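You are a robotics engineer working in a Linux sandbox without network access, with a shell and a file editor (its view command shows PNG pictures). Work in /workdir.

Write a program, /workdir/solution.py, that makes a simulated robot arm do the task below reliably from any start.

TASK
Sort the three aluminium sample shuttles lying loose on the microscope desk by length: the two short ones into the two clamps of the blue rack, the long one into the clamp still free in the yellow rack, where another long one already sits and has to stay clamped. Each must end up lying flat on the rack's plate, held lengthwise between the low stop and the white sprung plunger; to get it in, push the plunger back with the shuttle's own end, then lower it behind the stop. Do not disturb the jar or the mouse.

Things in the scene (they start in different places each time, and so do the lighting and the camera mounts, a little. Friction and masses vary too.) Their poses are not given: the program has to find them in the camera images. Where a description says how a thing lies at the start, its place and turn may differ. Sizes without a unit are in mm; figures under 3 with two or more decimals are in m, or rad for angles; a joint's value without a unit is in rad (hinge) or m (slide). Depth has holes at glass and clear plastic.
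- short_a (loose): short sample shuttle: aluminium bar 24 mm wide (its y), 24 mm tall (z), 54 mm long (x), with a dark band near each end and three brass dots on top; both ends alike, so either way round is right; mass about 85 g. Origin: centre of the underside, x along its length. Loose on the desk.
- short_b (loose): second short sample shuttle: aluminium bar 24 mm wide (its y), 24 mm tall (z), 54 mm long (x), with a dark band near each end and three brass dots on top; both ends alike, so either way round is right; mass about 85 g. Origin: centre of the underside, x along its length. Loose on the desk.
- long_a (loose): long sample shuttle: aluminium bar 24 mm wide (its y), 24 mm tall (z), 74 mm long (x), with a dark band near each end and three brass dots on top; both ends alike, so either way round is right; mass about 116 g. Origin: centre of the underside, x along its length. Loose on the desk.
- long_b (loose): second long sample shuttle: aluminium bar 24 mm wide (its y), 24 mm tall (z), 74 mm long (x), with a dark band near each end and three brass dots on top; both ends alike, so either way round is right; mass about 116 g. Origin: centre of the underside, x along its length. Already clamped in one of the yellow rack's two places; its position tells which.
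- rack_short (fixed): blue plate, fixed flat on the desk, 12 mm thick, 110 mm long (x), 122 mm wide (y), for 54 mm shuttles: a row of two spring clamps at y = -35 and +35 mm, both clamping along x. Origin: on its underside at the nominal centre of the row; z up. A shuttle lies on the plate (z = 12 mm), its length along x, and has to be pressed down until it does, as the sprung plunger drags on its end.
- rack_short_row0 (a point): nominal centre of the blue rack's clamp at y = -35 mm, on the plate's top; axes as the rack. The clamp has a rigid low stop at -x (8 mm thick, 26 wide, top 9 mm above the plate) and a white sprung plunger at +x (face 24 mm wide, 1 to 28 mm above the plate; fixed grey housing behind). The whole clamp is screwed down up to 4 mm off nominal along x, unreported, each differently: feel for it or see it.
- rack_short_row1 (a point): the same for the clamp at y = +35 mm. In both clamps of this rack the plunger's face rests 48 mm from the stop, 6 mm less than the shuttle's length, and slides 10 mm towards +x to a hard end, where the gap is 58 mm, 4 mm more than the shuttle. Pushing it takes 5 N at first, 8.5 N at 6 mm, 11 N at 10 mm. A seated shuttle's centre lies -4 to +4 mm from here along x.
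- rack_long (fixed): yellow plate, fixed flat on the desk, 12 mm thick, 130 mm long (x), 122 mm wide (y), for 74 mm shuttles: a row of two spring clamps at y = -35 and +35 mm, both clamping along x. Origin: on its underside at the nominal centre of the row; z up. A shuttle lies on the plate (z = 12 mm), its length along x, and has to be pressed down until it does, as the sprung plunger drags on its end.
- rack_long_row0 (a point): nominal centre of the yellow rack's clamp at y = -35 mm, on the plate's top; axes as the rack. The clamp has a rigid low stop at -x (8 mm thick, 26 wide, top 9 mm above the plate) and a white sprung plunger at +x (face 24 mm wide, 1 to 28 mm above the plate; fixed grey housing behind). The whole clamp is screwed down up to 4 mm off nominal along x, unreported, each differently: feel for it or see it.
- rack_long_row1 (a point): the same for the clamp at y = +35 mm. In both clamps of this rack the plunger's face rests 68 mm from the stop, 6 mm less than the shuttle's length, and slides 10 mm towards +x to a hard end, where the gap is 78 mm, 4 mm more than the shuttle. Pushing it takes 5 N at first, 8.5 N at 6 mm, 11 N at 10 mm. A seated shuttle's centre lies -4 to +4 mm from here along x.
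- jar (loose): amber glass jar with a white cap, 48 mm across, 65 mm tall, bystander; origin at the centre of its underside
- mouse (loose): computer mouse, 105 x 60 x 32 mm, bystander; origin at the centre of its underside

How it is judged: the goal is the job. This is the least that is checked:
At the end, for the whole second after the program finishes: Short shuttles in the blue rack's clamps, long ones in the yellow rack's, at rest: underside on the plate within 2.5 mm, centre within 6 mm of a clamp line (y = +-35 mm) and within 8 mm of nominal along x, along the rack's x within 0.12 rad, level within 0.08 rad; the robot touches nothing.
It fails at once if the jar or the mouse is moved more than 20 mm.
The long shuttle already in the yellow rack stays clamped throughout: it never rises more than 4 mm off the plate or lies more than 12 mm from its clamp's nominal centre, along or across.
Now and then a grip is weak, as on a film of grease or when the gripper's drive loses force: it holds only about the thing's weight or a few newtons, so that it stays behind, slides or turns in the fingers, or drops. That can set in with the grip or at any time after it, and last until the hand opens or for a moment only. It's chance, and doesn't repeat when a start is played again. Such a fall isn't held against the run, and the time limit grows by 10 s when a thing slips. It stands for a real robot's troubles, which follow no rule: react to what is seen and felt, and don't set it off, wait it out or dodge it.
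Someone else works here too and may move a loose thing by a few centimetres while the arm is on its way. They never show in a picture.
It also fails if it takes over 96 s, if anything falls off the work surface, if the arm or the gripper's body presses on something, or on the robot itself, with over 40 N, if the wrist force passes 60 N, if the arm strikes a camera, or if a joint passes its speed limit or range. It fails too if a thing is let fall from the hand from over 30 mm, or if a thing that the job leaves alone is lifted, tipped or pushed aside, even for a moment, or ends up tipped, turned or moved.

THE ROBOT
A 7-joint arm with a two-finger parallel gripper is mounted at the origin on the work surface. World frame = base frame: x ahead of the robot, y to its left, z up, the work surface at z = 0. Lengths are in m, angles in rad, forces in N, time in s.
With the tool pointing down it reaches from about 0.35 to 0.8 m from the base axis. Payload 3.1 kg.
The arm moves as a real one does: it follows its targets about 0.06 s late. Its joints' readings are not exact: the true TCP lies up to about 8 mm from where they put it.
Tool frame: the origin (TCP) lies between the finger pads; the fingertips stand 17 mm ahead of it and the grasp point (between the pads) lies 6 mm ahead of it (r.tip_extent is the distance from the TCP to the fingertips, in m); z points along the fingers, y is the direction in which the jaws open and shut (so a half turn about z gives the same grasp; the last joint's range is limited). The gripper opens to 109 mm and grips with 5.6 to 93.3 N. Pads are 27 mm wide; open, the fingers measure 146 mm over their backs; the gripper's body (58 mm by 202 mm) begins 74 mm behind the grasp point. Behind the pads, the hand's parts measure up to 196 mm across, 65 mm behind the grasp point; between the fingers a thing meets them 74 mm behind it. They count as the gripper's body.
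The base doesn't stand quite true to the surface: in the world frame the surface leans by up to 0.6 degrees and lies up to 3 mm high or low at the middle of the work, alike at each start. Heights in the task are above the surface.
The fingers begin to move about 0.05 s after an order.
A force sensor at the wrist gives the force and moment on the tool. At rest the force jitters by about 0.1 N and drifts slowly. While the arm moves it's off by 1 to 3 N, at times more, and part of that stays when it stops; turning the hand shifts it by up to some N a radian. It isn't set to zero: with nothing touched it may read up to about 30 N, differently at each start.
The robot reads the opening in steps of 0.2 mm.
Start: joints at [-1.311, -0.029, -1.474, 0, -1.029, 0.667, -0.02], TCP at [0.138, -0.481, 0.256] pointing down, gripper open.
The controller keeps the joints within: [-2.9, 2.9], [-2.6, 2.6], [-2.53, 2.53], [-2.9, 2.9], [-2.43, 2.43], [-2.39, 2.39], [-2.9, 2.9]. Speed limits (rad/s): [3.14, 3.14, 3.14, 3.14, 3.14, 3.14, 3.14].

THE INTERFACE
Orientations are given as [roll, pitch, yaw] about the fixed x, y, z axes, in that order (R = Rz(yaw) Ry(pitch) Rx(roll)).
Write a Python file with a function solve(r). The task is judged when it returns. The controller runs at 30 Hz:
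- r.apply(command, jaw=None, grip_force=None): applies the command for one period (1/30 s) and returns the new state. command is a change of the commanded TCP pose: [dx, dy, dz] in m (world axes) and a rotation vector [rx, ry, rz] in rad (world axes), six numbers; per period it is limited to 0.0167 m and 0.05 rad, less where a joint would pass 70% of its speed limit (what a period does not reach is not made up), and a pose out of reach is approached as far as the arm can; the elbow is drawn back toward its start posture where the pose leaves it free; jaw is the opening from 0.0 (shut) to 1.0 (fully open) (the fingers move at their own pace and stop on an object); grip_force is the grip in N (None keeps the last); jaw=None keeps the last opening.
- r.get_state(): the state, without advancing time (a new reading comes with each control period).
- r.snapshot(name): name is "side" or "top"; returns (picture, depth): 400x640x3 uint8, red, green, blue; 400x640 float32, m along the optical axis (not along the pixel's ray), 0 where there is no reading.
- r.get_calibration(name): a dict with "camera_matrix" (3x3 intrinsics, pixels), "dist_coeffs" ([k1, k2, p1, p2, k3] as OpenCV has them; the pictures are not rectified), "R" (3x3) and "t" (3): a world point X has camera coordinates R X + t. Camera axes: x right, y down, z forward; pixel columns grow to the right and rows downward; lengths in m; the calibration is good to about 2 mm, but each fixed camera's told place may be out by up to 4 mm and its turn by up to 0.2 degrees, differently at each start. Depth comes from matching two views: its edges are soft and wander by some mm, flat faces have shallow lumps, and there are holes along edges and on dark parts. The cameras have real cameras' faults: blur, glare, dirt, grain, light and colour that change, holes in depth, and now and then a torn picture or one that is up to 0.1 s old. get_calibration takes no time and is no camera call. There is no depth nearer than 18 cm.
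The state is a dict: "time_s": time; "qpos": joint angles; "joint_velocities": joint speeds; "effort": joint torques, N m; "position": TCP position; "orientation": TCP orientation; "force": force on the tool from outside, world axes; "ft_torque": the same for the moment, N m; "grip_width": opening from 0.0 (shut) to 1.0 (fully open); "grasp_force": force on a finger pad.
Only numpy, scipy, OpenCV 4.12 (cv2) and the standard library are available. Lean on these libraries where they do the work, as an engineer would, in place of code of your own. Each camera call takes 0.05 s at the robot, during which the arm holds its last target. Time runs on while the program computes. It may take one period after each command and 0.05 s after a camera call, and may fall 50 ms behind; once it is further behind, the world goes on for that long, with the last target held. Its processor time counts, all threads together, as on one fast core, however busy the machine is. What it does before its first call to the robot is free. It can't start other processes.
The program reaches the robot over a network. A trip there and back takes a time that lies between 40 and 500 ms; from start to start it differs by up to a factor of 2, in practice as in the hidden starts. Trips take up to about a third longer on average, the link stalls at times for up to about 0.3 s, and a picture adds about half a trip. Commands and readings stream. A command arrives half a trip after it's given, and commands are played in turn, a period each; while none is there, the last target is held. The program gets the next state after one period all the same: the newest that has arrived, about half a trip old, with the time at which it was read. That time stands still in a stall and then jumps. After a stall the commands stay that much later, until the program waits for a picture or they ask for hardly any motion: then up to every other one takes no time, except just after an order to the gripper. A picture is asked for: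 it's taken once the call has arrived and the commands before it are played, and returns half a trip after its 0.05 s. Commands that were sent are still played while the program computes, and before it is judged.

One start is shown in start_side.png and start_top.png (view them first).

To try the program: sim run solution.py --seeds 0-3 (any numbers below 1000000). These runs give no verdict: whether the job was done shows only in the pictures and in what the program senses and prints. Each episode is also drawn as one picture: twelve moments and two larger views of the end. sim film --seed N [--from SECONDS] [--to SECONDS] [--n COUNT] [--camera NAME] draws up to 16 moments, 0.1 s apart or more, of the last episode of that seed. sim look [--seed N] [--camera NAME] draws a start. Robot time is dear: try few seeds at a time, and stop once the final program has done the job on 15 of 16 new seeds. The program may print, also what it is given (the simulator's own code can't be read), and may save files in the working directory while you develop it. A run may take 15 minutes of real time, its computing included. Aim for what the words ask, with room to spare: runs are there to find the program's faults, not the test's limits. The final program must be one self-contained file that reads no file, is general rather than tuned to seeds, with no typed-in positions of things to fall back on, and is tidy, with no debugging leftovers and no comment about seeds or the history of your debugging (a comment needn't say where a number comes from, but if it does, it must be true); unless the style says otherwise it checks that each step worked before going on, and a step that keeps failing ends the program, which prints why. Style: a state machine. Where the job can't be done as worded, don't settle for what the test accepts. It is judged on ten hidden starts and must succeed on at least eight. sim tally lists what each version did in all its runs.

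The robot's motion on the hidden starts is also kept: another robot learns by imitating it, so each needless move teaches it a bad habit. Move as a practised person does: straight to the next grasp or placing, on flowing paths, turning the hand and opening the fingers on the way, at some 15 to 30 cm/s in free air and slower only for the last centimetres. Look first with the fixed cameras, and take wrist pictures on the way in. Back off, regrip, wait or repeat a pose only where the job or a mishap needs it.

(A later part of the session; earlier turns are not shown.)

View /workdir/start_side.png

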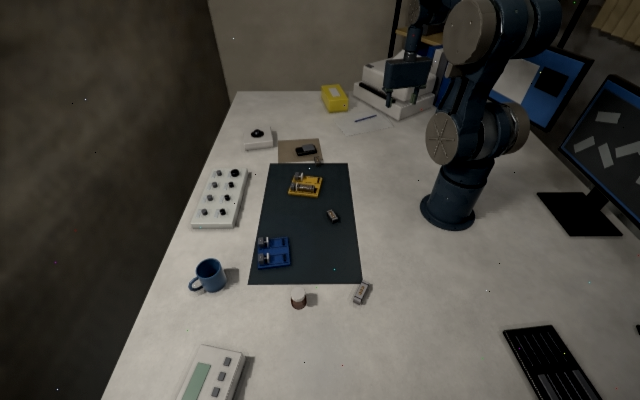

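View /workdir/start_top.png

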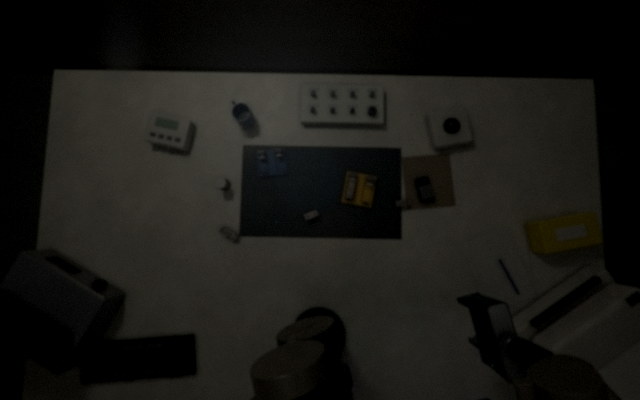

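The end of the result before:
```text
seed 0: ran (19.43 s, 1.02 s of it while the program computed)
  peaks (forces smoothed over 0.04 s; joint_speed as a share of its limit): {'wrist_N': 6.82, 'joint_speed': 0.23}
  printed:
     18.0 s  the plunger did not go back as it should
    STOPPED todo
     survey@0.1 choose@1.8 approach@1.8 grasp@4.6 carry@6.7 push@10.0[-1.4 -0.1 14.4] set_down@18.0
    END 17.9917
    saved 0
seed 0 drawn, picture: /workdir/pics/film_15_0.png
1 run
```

```bash
cd /workdir; cat > lg.py <<'E'
import pickle,sys,numpy as np
np.set_printoptions(suppress=True,linewidth=200,precision=1)
d=pickle.load(open(f'data/r{sys.argv[1]}.pkl','rb'));t0,t1=map(float,sys.argv[2:4]);n=int(sys.argv[4]) if len(sys.argv)>4 else 1
print(d['racks'])
for name,s,pose,off,zero,pos in d['log'][::n]:
    if t0<=s['time_s']<=t1:print(f"{name:8s}{s['time_s']:.2f}",pos*1e3,(pose[:3]-pos)*1e3,s['force']-zero,round(s['grip_width']*109,1),round(s['grasp_force']),off*1e3)
E
python3 lg.py 0 3.5 12.5 2
```

```text
[(0.074, array([ 0.7, -0.1,  0. ]), np.float64(0.08670191727761323), (np.float64(-0.001039003549774572), np.float64(-0.003716433027016598))), (0.054, array([0.6, 0.1, 0. ]), np.float64(-0.1866151372040204), (np.float64(0.0032962677748822255), np.float64(-0.0038521116753566587)))]
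approach3.54 [ 416.8 -361.4  150.2] [ 34.   12.3 -10.8] [-0.2 -0.8 -1.2] 56.1 0 [0. 0. 0.]
approach3.61 [ 432.4 -354.6  144.2] [ 32.8  11.7 -10.2] [-1.   0.2 -1.3] 56.1 0 [0. 0. 0.]
approach3.67 [ 445.9 -348.6  139. ] [32.  11.2 -9.7] [-1.1 -0.4 -0.3] 56.1 0 [0. 0. 0.]
approach3.75 [ 464.3 -340.4  131.7] [24.4  7.6 -6.3] [-0.3 -0.2 -0.5] 56.1 0 [0. 0. 0.]
approach3.82 [ 477.3 -334.5  126.3] [20.3  5.4 -4.3] [ 0.8 -0.  -0.4] 56.1 0 [0. 0. 0.]
approach3.88 [ 488.2 -329.5  121.8] [16.3  3.4 -2.3] [ 0.4 -0.2 -0.4] 56.1 0 [0. 0. 0.]
approach3.95 [ 497.1 -325.5  118.2] [12.3  1.5 -0.5] [-0.2  0.2 -0.7] 56.1 0 [0. 0. 0.]
approach4.02 [ 504.  -322.5  115.6] [ 8.3 -0.3  1. ] [-0.3  0.8 -0.2] 56.1 0 [0. 0. 0.]
approach4.08 [ 508.8 -321.   114.3] [ 4.8 -1.2  1.8] [-0.2 -0.5 -0.5] 56.1 0 [0. 0. 0.]
approach4.15 [ 512.1 -320.7  114.2] [ 1.8 -1.3  1.8] [-0.2 -0.3 -0.3] 56.1 0 [0. 0. 0.]
approach4.21 [ 513.5 -321.   114.6] [ 0.4 -1.1  1.4] [-0.2 -0.3 -0.2] 56.1 0 [0. 0. 0.]
approach4.28 [ 513.7 -321.5  115.2] [ 0.2 -0.6  0.8] [-1.  -0.6  0. ] 56.1 0 [0. 0. 0.]
approach4.34 [ 514.  -321.6  115.4] [-0.1 -0.4  0.6] [-0.7 -0.8 -0.1] 56.1 0 [0. 0. 0.]
grasp   4.68 [ 515.4 -322.1  108.9] [ 0.  -0.5  0.4] [-0.3 -0.1  0.1] 56.1 0 [ 1.5 -0.5 -6.4]
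grasp   4.75 [ 515.5 -322.1  109. ] [-0.1 -0.5 -0.6] [-0.1  0.   0.2] 56.1 0 [ 1.5 -0.5 -6.4]
grasp   4.82 [ 515.5 -322.2  109. ] [-0.1 -0.4 -2.6] [-0.1  0.  -0.1] 56.1 0 [ 1.5 -0.5 -6.4]
grasp   4.88 [ 515.5 -322.1  109. ] [-0.3 -0.4 -5.9] [-0.2  0.2 -0.1] 56.1 0 [ 1.5 -0.5 -6.4]
grasp   4.95 [ 516.5 -322.8  108.4] [ -1.4   0.3 -10. ] [0.2 0.3 0.9] 56.1 0 [ 1.5 -0.5 -6.4]
grasp   5.02 [ 517.2 -323.4  105.4] [ -2.3   1.  -12.8] [ 0.7 -0.5  1.1] 56.1 0 [ 1.5 -0.5 -6.4]
grasp   5.08 [ 516.5 -322.9  100.5] [ -1.7   0.6 -14.4] [ 0.2 -0.4  0.1] 56.1 0 [ 1.5 -0.5 -6.4]
grasp   5.15 [ 515.1 -322.2   92.5] [ -0.5  -0.1 -13.5] [-1.1 -0.1 -0.4] 56.1 0 [ 1.5 -0.5 -6.4]
grasp   5.22 [ 514.4 -321.8   85. ] [ -0.1  -0.4 -13.4] [ 0.4 -0.3  0.3] 56.1 0 [ 1.5 -0.5 -6.4]
grasp   5.28 [ 514.1 -321.6   77.7] [  0.1  -0.6 -13.2] [ 0.7 -0.3 -0.5] 56.1 0 [ 1.5 -0.5 -6.4]
grasp   5.34 [ 513.7 -321.4   71.8] [  0.4  -0.7 -13.9] [-0.5  0.5  0.3] 56.1 0 [ 1.5 -0.5 -6.4]
grasp   5.41 [ 514.3 -321.9   65.1] [ -0.3  -0.2 -12.9] [ 0.1  0.3 -0.2] 56.1 0 [ 1.5 -0.5 -6.4]
grasp   5.48 [ 513.9 -321.6   57.2] [ 0.1 -0.5 -9.9] [-0.1 -0.3 -0.3] 56.1 0 [ 1.5 -0.5 -6.4]
grasp   5.55 [ 513.2 -321.2   51. ] [ 0.7 -0.9 -8. ] [-0.2  0.5  0.2] 56.1 0 [ 1.5 -0.5 -6.4]
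grasp   5.62 [ 513.3 -321.2   46.1] [ 0.6 -0.8 -7.1] [-0.4  0.4 -0.2] 56.1 0 [ 1.5 -0.5 -6.4]
grasp   5.68 [ 513.8 -321.6   42.4] [ 0.1 -0.5 -7. ] [0.3 0.2 0.3] 56.1 0 [ 1.5 -0.5 -6.4]
grasp   5.74 [ 514.2 -321.8   39.4] [-0.3 -0.3 -7.2] [ 0.4 -0.1  0.6] 56.1 0 [ 1.5 -0.5 -6.4]
grasp   5.82 [ 514.3 -321.8   35.4] [-0.4 -0.2 -6. ] [ 0.2 -0.   0.2] 56.1 0 [ 1.5 -0.5 -6.4]
grasp   5.88 [ 514.2 -321.7   32.4] [-0.3 -0.3 -5.2] [ 0.3 -0.2  0.2] 56.1 0 [ 1.5 -0.5 -6.4]
grasp   5.94 [ 514.  -321.6   29.3] [-0.1 -0.5 -3.9] [ 0.3  0.1 -0.1] 56.1 0 [ 1.5 -0.5 -6.4]
grasp   6.02 [ 513.8 -321.5   26.6] [ 0.1 -0.5 -2.4] [-0.1  0.4 -0.1] 56.1 0 [ 1.5 -0.5 -6.4]
grasp   6.08 [ 514.  -321.6   24.9] [-0.  -0.5 -1.5] [ 0.1  0.5 -0.4] 56.1 0 [ 1.5 -0.5 -6.4]
grasp   6.14 [ 514.  -321.6   23.8] [-0.1 -0.4 -0.7] [-0.1  0.2 -0.1] 56.1 0 [ 1.5 -0.5 -6.4]
grasp   6.22 [ 514.  -321.6   22.9] [-0.1 -0.5  0.1] [ 0.1 -0.2 -0. ] 56.1 0 [ 1.5 -0.5 -6.4]
grasp   6.28 [ 514.1 -321.7   22.7] [-0.1 -0.4  0.3] [-0.1  0.1 -0.2] 56.1 0 [ 1.5 -0.5 -6.4]
grasp   6.33 [ 514.1 -321.7   22.7] [-0.2 -0.4  0.3] [0.1 0.1 0. ] 56.1 0 [ 1.5 -0.5 -6.4]
grasp   6.42 [ 514.3 -321.8   22.8] [-0.4 -0.2  0.2] [0.1 0.1 0. ] 49.2 0 [ 1.5 -0.5 -6.4]
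grasp   6.48 [ 514.3 -321.8   22.7] [-0.4 -0.2  0.3] [0.3 0.1 0.1] 37.3 0 [ 1.5 -0.5 -6.4]
grasp   6.55 [ 514.3 -321.8   22.7] [-0.4 -0.3  0.3] [0.1 0.1 0. ] 24.3 0 [ 1.5 -0.5 -6.4]
grasp   6.62 [ 514.4 -321.8   22.7] [-0.4 -0.2  0.3] [0.1 0.4 0.8] 23.5 70 [ 1.5 -0.5 -6.4]
carry   6.68 [ 514.3 -321.9   22.7] [-0.4 -0.2  0.4] [0.  0.2 1.2] 23.5 70 [ 1.5 -0.5 -6.4]
carry   6.75 [ 514.3 -321.8   22.7] [-0.4 -0.2  0.8] [-0.1  0.4  1.8] 23.5 70 [ 1.5 -0.5 -6.4]
carry   6.82 [ 514.4 -321.8   22.7] [-0.5 -0.2  2.1] [0.  0.1 1.8] 23.5 70 [ 1.5 -0.5 -6.4]
carry   6.88 [ 514.3 -321.8   22.7] [-0.4 -0.2  4.7] [ 0.6 -0.1  1.6] 23.5 70 [ 1.5 -0.5 -6.4]
carry   6.95 [ 513.7 -321.5   22.7] [ 0.2 -0.6  8.5] [ 0.4 -0.1 -0. ] 23.5 70 [ 1.5 -0.5 -6.4]
carry   7.02 [ 512.2 -320.5   23.6] [ 1.7 -1.6 12.8] [-0.3  0.2 -2. ] 23.5 70 [ 1.5 -0.5 -6.4]
carry   7.08 [ 511.6 -320.1   27.2] [ 2.4 -1.6 15.4] [-0.5  0.6 -1.9] 23.5 70 [ 1.5 -0.5 -6.4]
carry   7.15 [ 512.7 -320.9   33.4] [ 1.5  0.7 16. ] [ 0.3  0.4 -0.9] 23.5 70 [ 1.5 -0.5 -6.4]
carry   7.22 [ 513.8 -321.7   41. ] [ 1.2  4.8 15.4] [ 0.1  0.3 -1.1] 23.5 70 [ 1.5 -0.5 -6.4]
carry   7.28 [ 514.  -321.6   48.7] [ 2.  10.2 14.3] [-0.  -1.  -1.1] 23.5 70 [ 1.5 -0.5 -6.4]
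carry   7.35 [ 514.7 -318.9   56.1] [ 3.  15.3 12.6] [ 0.3 -1.1 -0.2] 23.5 70 [ 1.5 -0.5 -6.4]
carry   7.42 [ 516.1 -313.5   63.2] [ 3.6 19.9  9.9] [-1.2 -0.5 -0.6] 23.5 70 [ 1.5 -0.5 -6.4]
carry   7.48 [ 518.6 -306.1   69.9] [ 3.5 24.6  6.5] [-0.1 -0.6 -0.2] 23.5 70 [ 1.5 -0.5 -6.4]
carry   7.54 [ 520.9 -297.5   74.4] [ 4.1 30.4  3.9] [ 0.4 -0.4 -0.4] 23.5 70 [ 1.5 -0.5 -6.4]
carry   7.62 [ 522.9 -283.7   78.3] [ 5.4 32.8  0.9] [-0.2 -0.8 -0.7] 23.5 70 [ 1.5 -0.5 -6.4]
carry   7.68 [ 525.3 -269.1   80.2] [ 6.4 35.6 -0.9] [-1.2 -0.8 -0.2] 23.5 70 [ 1.5 -0.5 -6.4]
carry   7.75 [ 528.8 -252.9   81.2] [ 6.5 37.1 -1.9] [-0.7 -0.4 -0.2] 23.5 70 [ 1.5 -0.5 -6.4]
carry   7.82 [ 532.2 -235.2   81.4] [ 6.7 37.1 -2. ] [ 0.3  0.5 -0.9] 23.5 70 [ 1.5 -0.5 -6.4]
carry   7.88 [ 535.2 -219.2   81.1] [ 7.3 38.8 -1.8] [ 0.2  0.9 -0.4] 23.5 70 [ 1.5 -0.5 -6.4]
carry   7.95 [ 539.2 -198.8   81. ] [ 6.9 36.2 -1.7] [-0.4  0.5 -0.5] 23.5 70 [ 1.5 -0.5 -6.4]
carry   8.02 [ 542.8 -181.1   81.1] [ 6.9 36.1 -1.7] [-0.3 -0.5 -1.2] 23.5 70 [ 1.5 -0.5 -6.4]
carry   8.08 [ 546.5 -163.4   81.2] [ 6.7 36.2 -1.8] [ 0.1  0.6 -0.6] 23.5 70 [ 1.5 -0.5 -6.4]
carry   8.15 [ 550.  -145.7   81.2] [ 6.8 36.2 -1.8] [-0.8 -0.5 -1. ] 23.5 70 [ 1.5 -0.5 -6.4]
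carry   8.22 [ 553.6 -127.9   81.2] [ 6.8 36.1 -1.8] [-0.5  0.6 -0.7] 23.5 70 [ 1.5 -0.5 -6.4]
carry   8.28 [ 557.1 -110.2   81.2] [ 6.8 36.1 -1.8] [ 0.6  0.2 -1.3] 23.5 70 [ 1.5 -0.5 -6.4]
carry   8.35 [560.3 -92.4  81.3] [ 7.2 36.  -1.9] [-0.8 -0.8 -0.2] 23.5 70 [ 1.5 -0.5 -6.4]
carry   8.42 [563.8 -74.7  81.3] [ 7.3 36.  -2. ] [-0.1 -0.  -0.5] 23.5 70 [ 1.5 -0.5 -6.4]
carry   8.48 [567.1 -57.   81.3] [ 7.5 36.  -2. ] [-0.4 -0.1 -0.2] 23.5 70 [ 1.5 -0.5 -6.4]
carry   8.55 [570.7 -39.3  81.3] [ 7.5 36.  -2. ] [ 0.3 -0.3 -1.1] 23.5 70 [ 1.5 -0.5 -6.4]
carry   8.61 [573.9 -23.8  81.3] [ 7.9 37.4 -2.2] [ 0.  -0.7 -1.6] 23.5 70 [ 1.5 -0.5 -6.4]
carry   8.68 [577.8  -3.9  81.2] [ 7.4 32.8 -2.8] [ 0.1 -0.3 -1.4] 23.5 70 [ 1.5 -0.5 -6.4]
carry   8.74 [580.9  11.3  81.1] [ 7.5 30.8 -3.8] [ 0.8  0.7 -0.4] 23.5 70 [ 1.5 -0.5 -6.4]
carry   8.81 [584.5  27.6  80.7] [ 7.1 25.4 -5.2] [ 0.4  1.2 -1.1] 23.5 70 [ 1.5 -0.5 -6.4]
carry   8.88 [588.3  43.3  79.4] [ 6.2 18.3 -6.4] [ 0.   1.2 -0.9] 23.5 70 [ 1.5 -0.5 -6.4]
carry   8.95 [591.3  54.6  77.6] [ 5.9 13.4 -7.4] [-0.9  0.5 -0.9] 23.5 70 [ 1.5 -0.5 -6.4]
carry   9.02 [594.2  63.4  75.1] [ 5.3  8.7 -7.9] [ 0.   1.  -0.4] 23.5 70 [ 1.5 -0.5 -6.4]
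carry   9.08 [596.9  70.   72. ] [ 4.6  4.2 -7.9] [-0.5  0.9 -0.2] 23.5 70 [ 1.5 -0.5 -6.4]
carry   9.15 [599.5  74.   68.4] [ 3.5  0.8 -7.1] [ 0.7  1.3 -0.5] 23.5 70 [ 1.5 -0.5 -6.4]
carry   9.20 [600.9  75.3  65.4] [ 3.4 -0.7 -6.5] [ 0.5  0.7 -1. ] 23.5 70 [ 1.5 -0.5 -6.4]
carry   9.28 [602.2  75.3  60.9] [ 2.9 -0.9 -3.8] [ 0.4  0.1 -1. ] 23.5 70 [ 1.5 -0.5 -6.4]
carry   9.34 [602.9  75.2  58.4] [ 2.8 -0.9 -2.5] [ 0.5  0.6 -1.2] 23.5 70 [ 1.5 -0.5 -6.4]
carry   9.42 [603.7  74.9  56.2] [ 2.3 -0.6 -0.9] [ 0.1  0.2 -1. ] 23.5 70 [ 1.5 -0.5 -6.4]
carry   9.45 [604.2  74.6  55.6] [ 1.9 -0.4 -0.5] [-0.   0.1 -0.8] 23.5 70 [ 1.5 -0.5 -6.4]
carry   9.55 [605.5  74.5  54.6] [ 0.7 -0.2  0.4] [ 0.3  0.3 -1.1] 23.5 70 [ 1.5 -0.5 -6.4]
carry   9.62 [605.8  74.5  54.6] [ 0.3 -0.2  0.4] [ 0.3  0.2 -0.8] 23.5 70 [ 1.5 -0.5 -6.4]
push    10.02 [602.4  74.2  54.6] [ 0.1 -0.1 -0.8] [-0.3  0.   0.1] 23.5 70 [-2.4 -0.9 -6.7]
push    10.09 [602.3  74.2  54.4] [ 1.6  0.  -1.8] [-0.1  0.1  0.1] 23.5 70 [-2.4 -0.9 -6.7]
push    10.16 [602.5  74.2  54.1] [ 3.4 -0.2 -2.3] [-1.   0.2  0.5] 23.5 70 [-2.4 -0.9 -6.7]
push    10.22 [604.1  74.4  53.1] [ 3.5 -0.6 -1.6] [-0.4  0.3  0.2] 23.5 70 [-2.4 -0.9 -6.7]
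push    10.28 [606.   74.7  51.4] [ 3.3 -1.1 -0.1] [-0.1  0.1 -0.4] 23.5 70 [-2.4 -0.9 -6.7]
push    10.36 [607.7  74.6  50.2] [ 3.4 -1.4  0.9] [-0.1  0.  -0.2] 23.5 70 [-2.4 -0.9 -6.7]
push    10.43 [609.1  74.3  50. ] [ 3.5 -1.3  1.1] [-0.2  0.3 -0.1] 23.5 70 [-2.4 -0.9 -6.7]
push    10.48 [610.8  74.1  50.2] [ 3.4 -1.3  0.9] [ 0.   0.3 -0. ] 23.5 70 [-2.4 -0.9 -6.7]
push    10.55 [612.8  73.7  50.4] [ 3.1 -1.3  0.6] [0.3 0.2 0.2] 23.5 70 [-2.4 -0.9 -6.7]
push    10.62 [614.4  73.3  50.6] [ 3.3 -1.3  0.5] [-0.1  0.1  0.2] 23.5 70 [-2.4 -0.9 -6.7]
push    10.68 [615.7  73.1  50.5] [ 3.7 -1.3  0.5] [-0.   0.2  0.3] 23.5 70 [-2.4 -0.9 -6.7]
push    10.76 [617.7  72.6  50.5] [ 3.1 -1.2  0.5] [-0.4 -0.1  0.2] 23.5 70 [-2.4 -0.9 -6.7]
push    10.82 [619.2  72.3  50.5] [ 3.5 -1.1  0.5] [-1.1  0.4  0.8] 23.5 70 [-2.4 -0.9 -6.7]
push    10.89 [619.3  72.   50.1] [ 3.4 -0.9  0.9] [-2.7  0.9  0.8] 23.5 70 [-2.4 -0.9 -6.7]
push    10.96 [619.4  71.8  49.7] [ 3.2 -0.7  1.3] [-5.2  1.9  0.9] 23.5 70 [-2.4 -0.9 -6.7]
push    11.03 [620.   71.6  49.2] [ 3.  -0.5  1.8] [-4.5  1.6  0.8] 23.5 70 [-2.4 -0.9 -6.7]
push    11.09 [619.7  71.6  49.3] [ 3.5 -0.6  1.7] [-5.3  0.9 -1. ] 23.5 70 [-2.4 -0.9 -6.7]
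push    11.15 [619.8  71.6  49.2] [ 3.5 -0.6  1.8] [-5.3  1.7 -0.4] 23.5 70 [-2.4 -0.9 -6.7]
push    11.22 [620.2  71.6  49.4] [ 3.1 -0.6  1.6] [-5.2  1.  -1. ] 23.5 70 [-2.4 -0.9 -6.7]
push    11.29 [620.2  71.5  49.4] [ 3.3 -0.5  1.6] [-5.5  1.2 -1.1] 23.5 70 [-2.4 -0.9 -6.7]
push    11.36 [620.2  71.5  49.4] [ 3.4 -0.6  1.6] [-5.8  1.2 -1.2] 23.5 70 [-2.4 -0.9 -6.7]
push    11.43 [620.4  71.5  49.4] [ 3.3 -0.5  1.6] [-5.5  0.8 -1.1] 23.5 70 [-2.4 -0.9 -6.7]
push    11.48 [620.6  71.5  49.4] [ 3.3 -0.6  1.6] [-5.7  1.1 -0.9] 23.5 70 [-2.4 -0.9 -6.7]
push    11.56 [620.6  71.5  49.4] [ 3.4 -0.6  1.6] [-5.8  1.1 -0.7] 23.5 70 [-2.4 -0.9 -6.7]
push    11.62 [620.7  71.4  49.4] [ 3.3 -0.5  1.6] [-5.8  1.1 -0.7] 23.5 70 [-2.4 -0.9 -6.7]
push    11.69 [620.8  71.4  49.4] [ 3.4 -0.5  1.6] [-5.9  1.2 -0.5] 23.5 70 [-2.4 -0.9 -6.7]
push    11.76 [620.8  71.4  49.4] [ 3.4 -0.6  1.6] [-5.8  1.3 -0.5] 23.5 70 [-2.4 -0.9 -6.7]
push    11.82 [620.9  71.4  49.4] [ 3.4 -0.5  1.6] [-5.7  1.2 -0.4] 23.5 70 [-2.4 -0.9 -6.7]
push    11.88 [621.   71.4  49.4] [ 3.4 -0.6  1.6] [-5.9  1.2 -0.6] 23.5 70 [-2.4 -0.9 -6.7]
push    11.96 [621.   71.4  49.4] [ 3.4 -0.6  1.6] [-5.7  1.3 -0.5] 23.5 70 [-2.4 -0.9 -6.7]
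push    12.02 [621.1  71.4  49.4] [ 3.4 -0.6  1.6] [-5.7  1.3 -0.6] 23.5 70 [-2.4 -0.9 -6.7]
push    12.08 [621.1  71.3  49.4] [ 3.4 -0.6  1.6] [-5.9  1.2 -0.4] 23.5 70 [-2.4 -0.9 -6.7]
push    12.16 [621.2  71.3  49.4] [ 3.4 -0.6  1.6] [-5.9  1.4 -0.5] 23.5 70 [-2.4 -0.9 -6.7]
push    12.21 [621.2  71.3  49.4] [ 3.4 -0.5  1.6] [-6.   1.3 -0.4] 23.5 70 [-2.4 -0.9 -6.7]
push    12.29 [621.3  71.3  49.4] [ 3.4 -0.6  1.6] [-6.   1.3 -0.4] 23.5 70 [-2.4 -0.9 -6.7]
push    12.34 [621.3  71.3  49.4] [ 3.4 -0.6  1.6] [-5.9  1.3 -0.4] 23.5 70 [-2.4 -0.9 -6.7]
push    12.43 [621.4  71.3  49.4] [ 3.4 -0.6  1.6] [-6.   1.5 -0.6] 23.5 70 [-2.4 -0.9 -6.7]
push    12.49 [621.4  71.3  49.4] [ 3.4 -0.6  1.6] [-6.   1.5 -0.2] 23.5 70 [-2.4 -0.9 -6.7]
```

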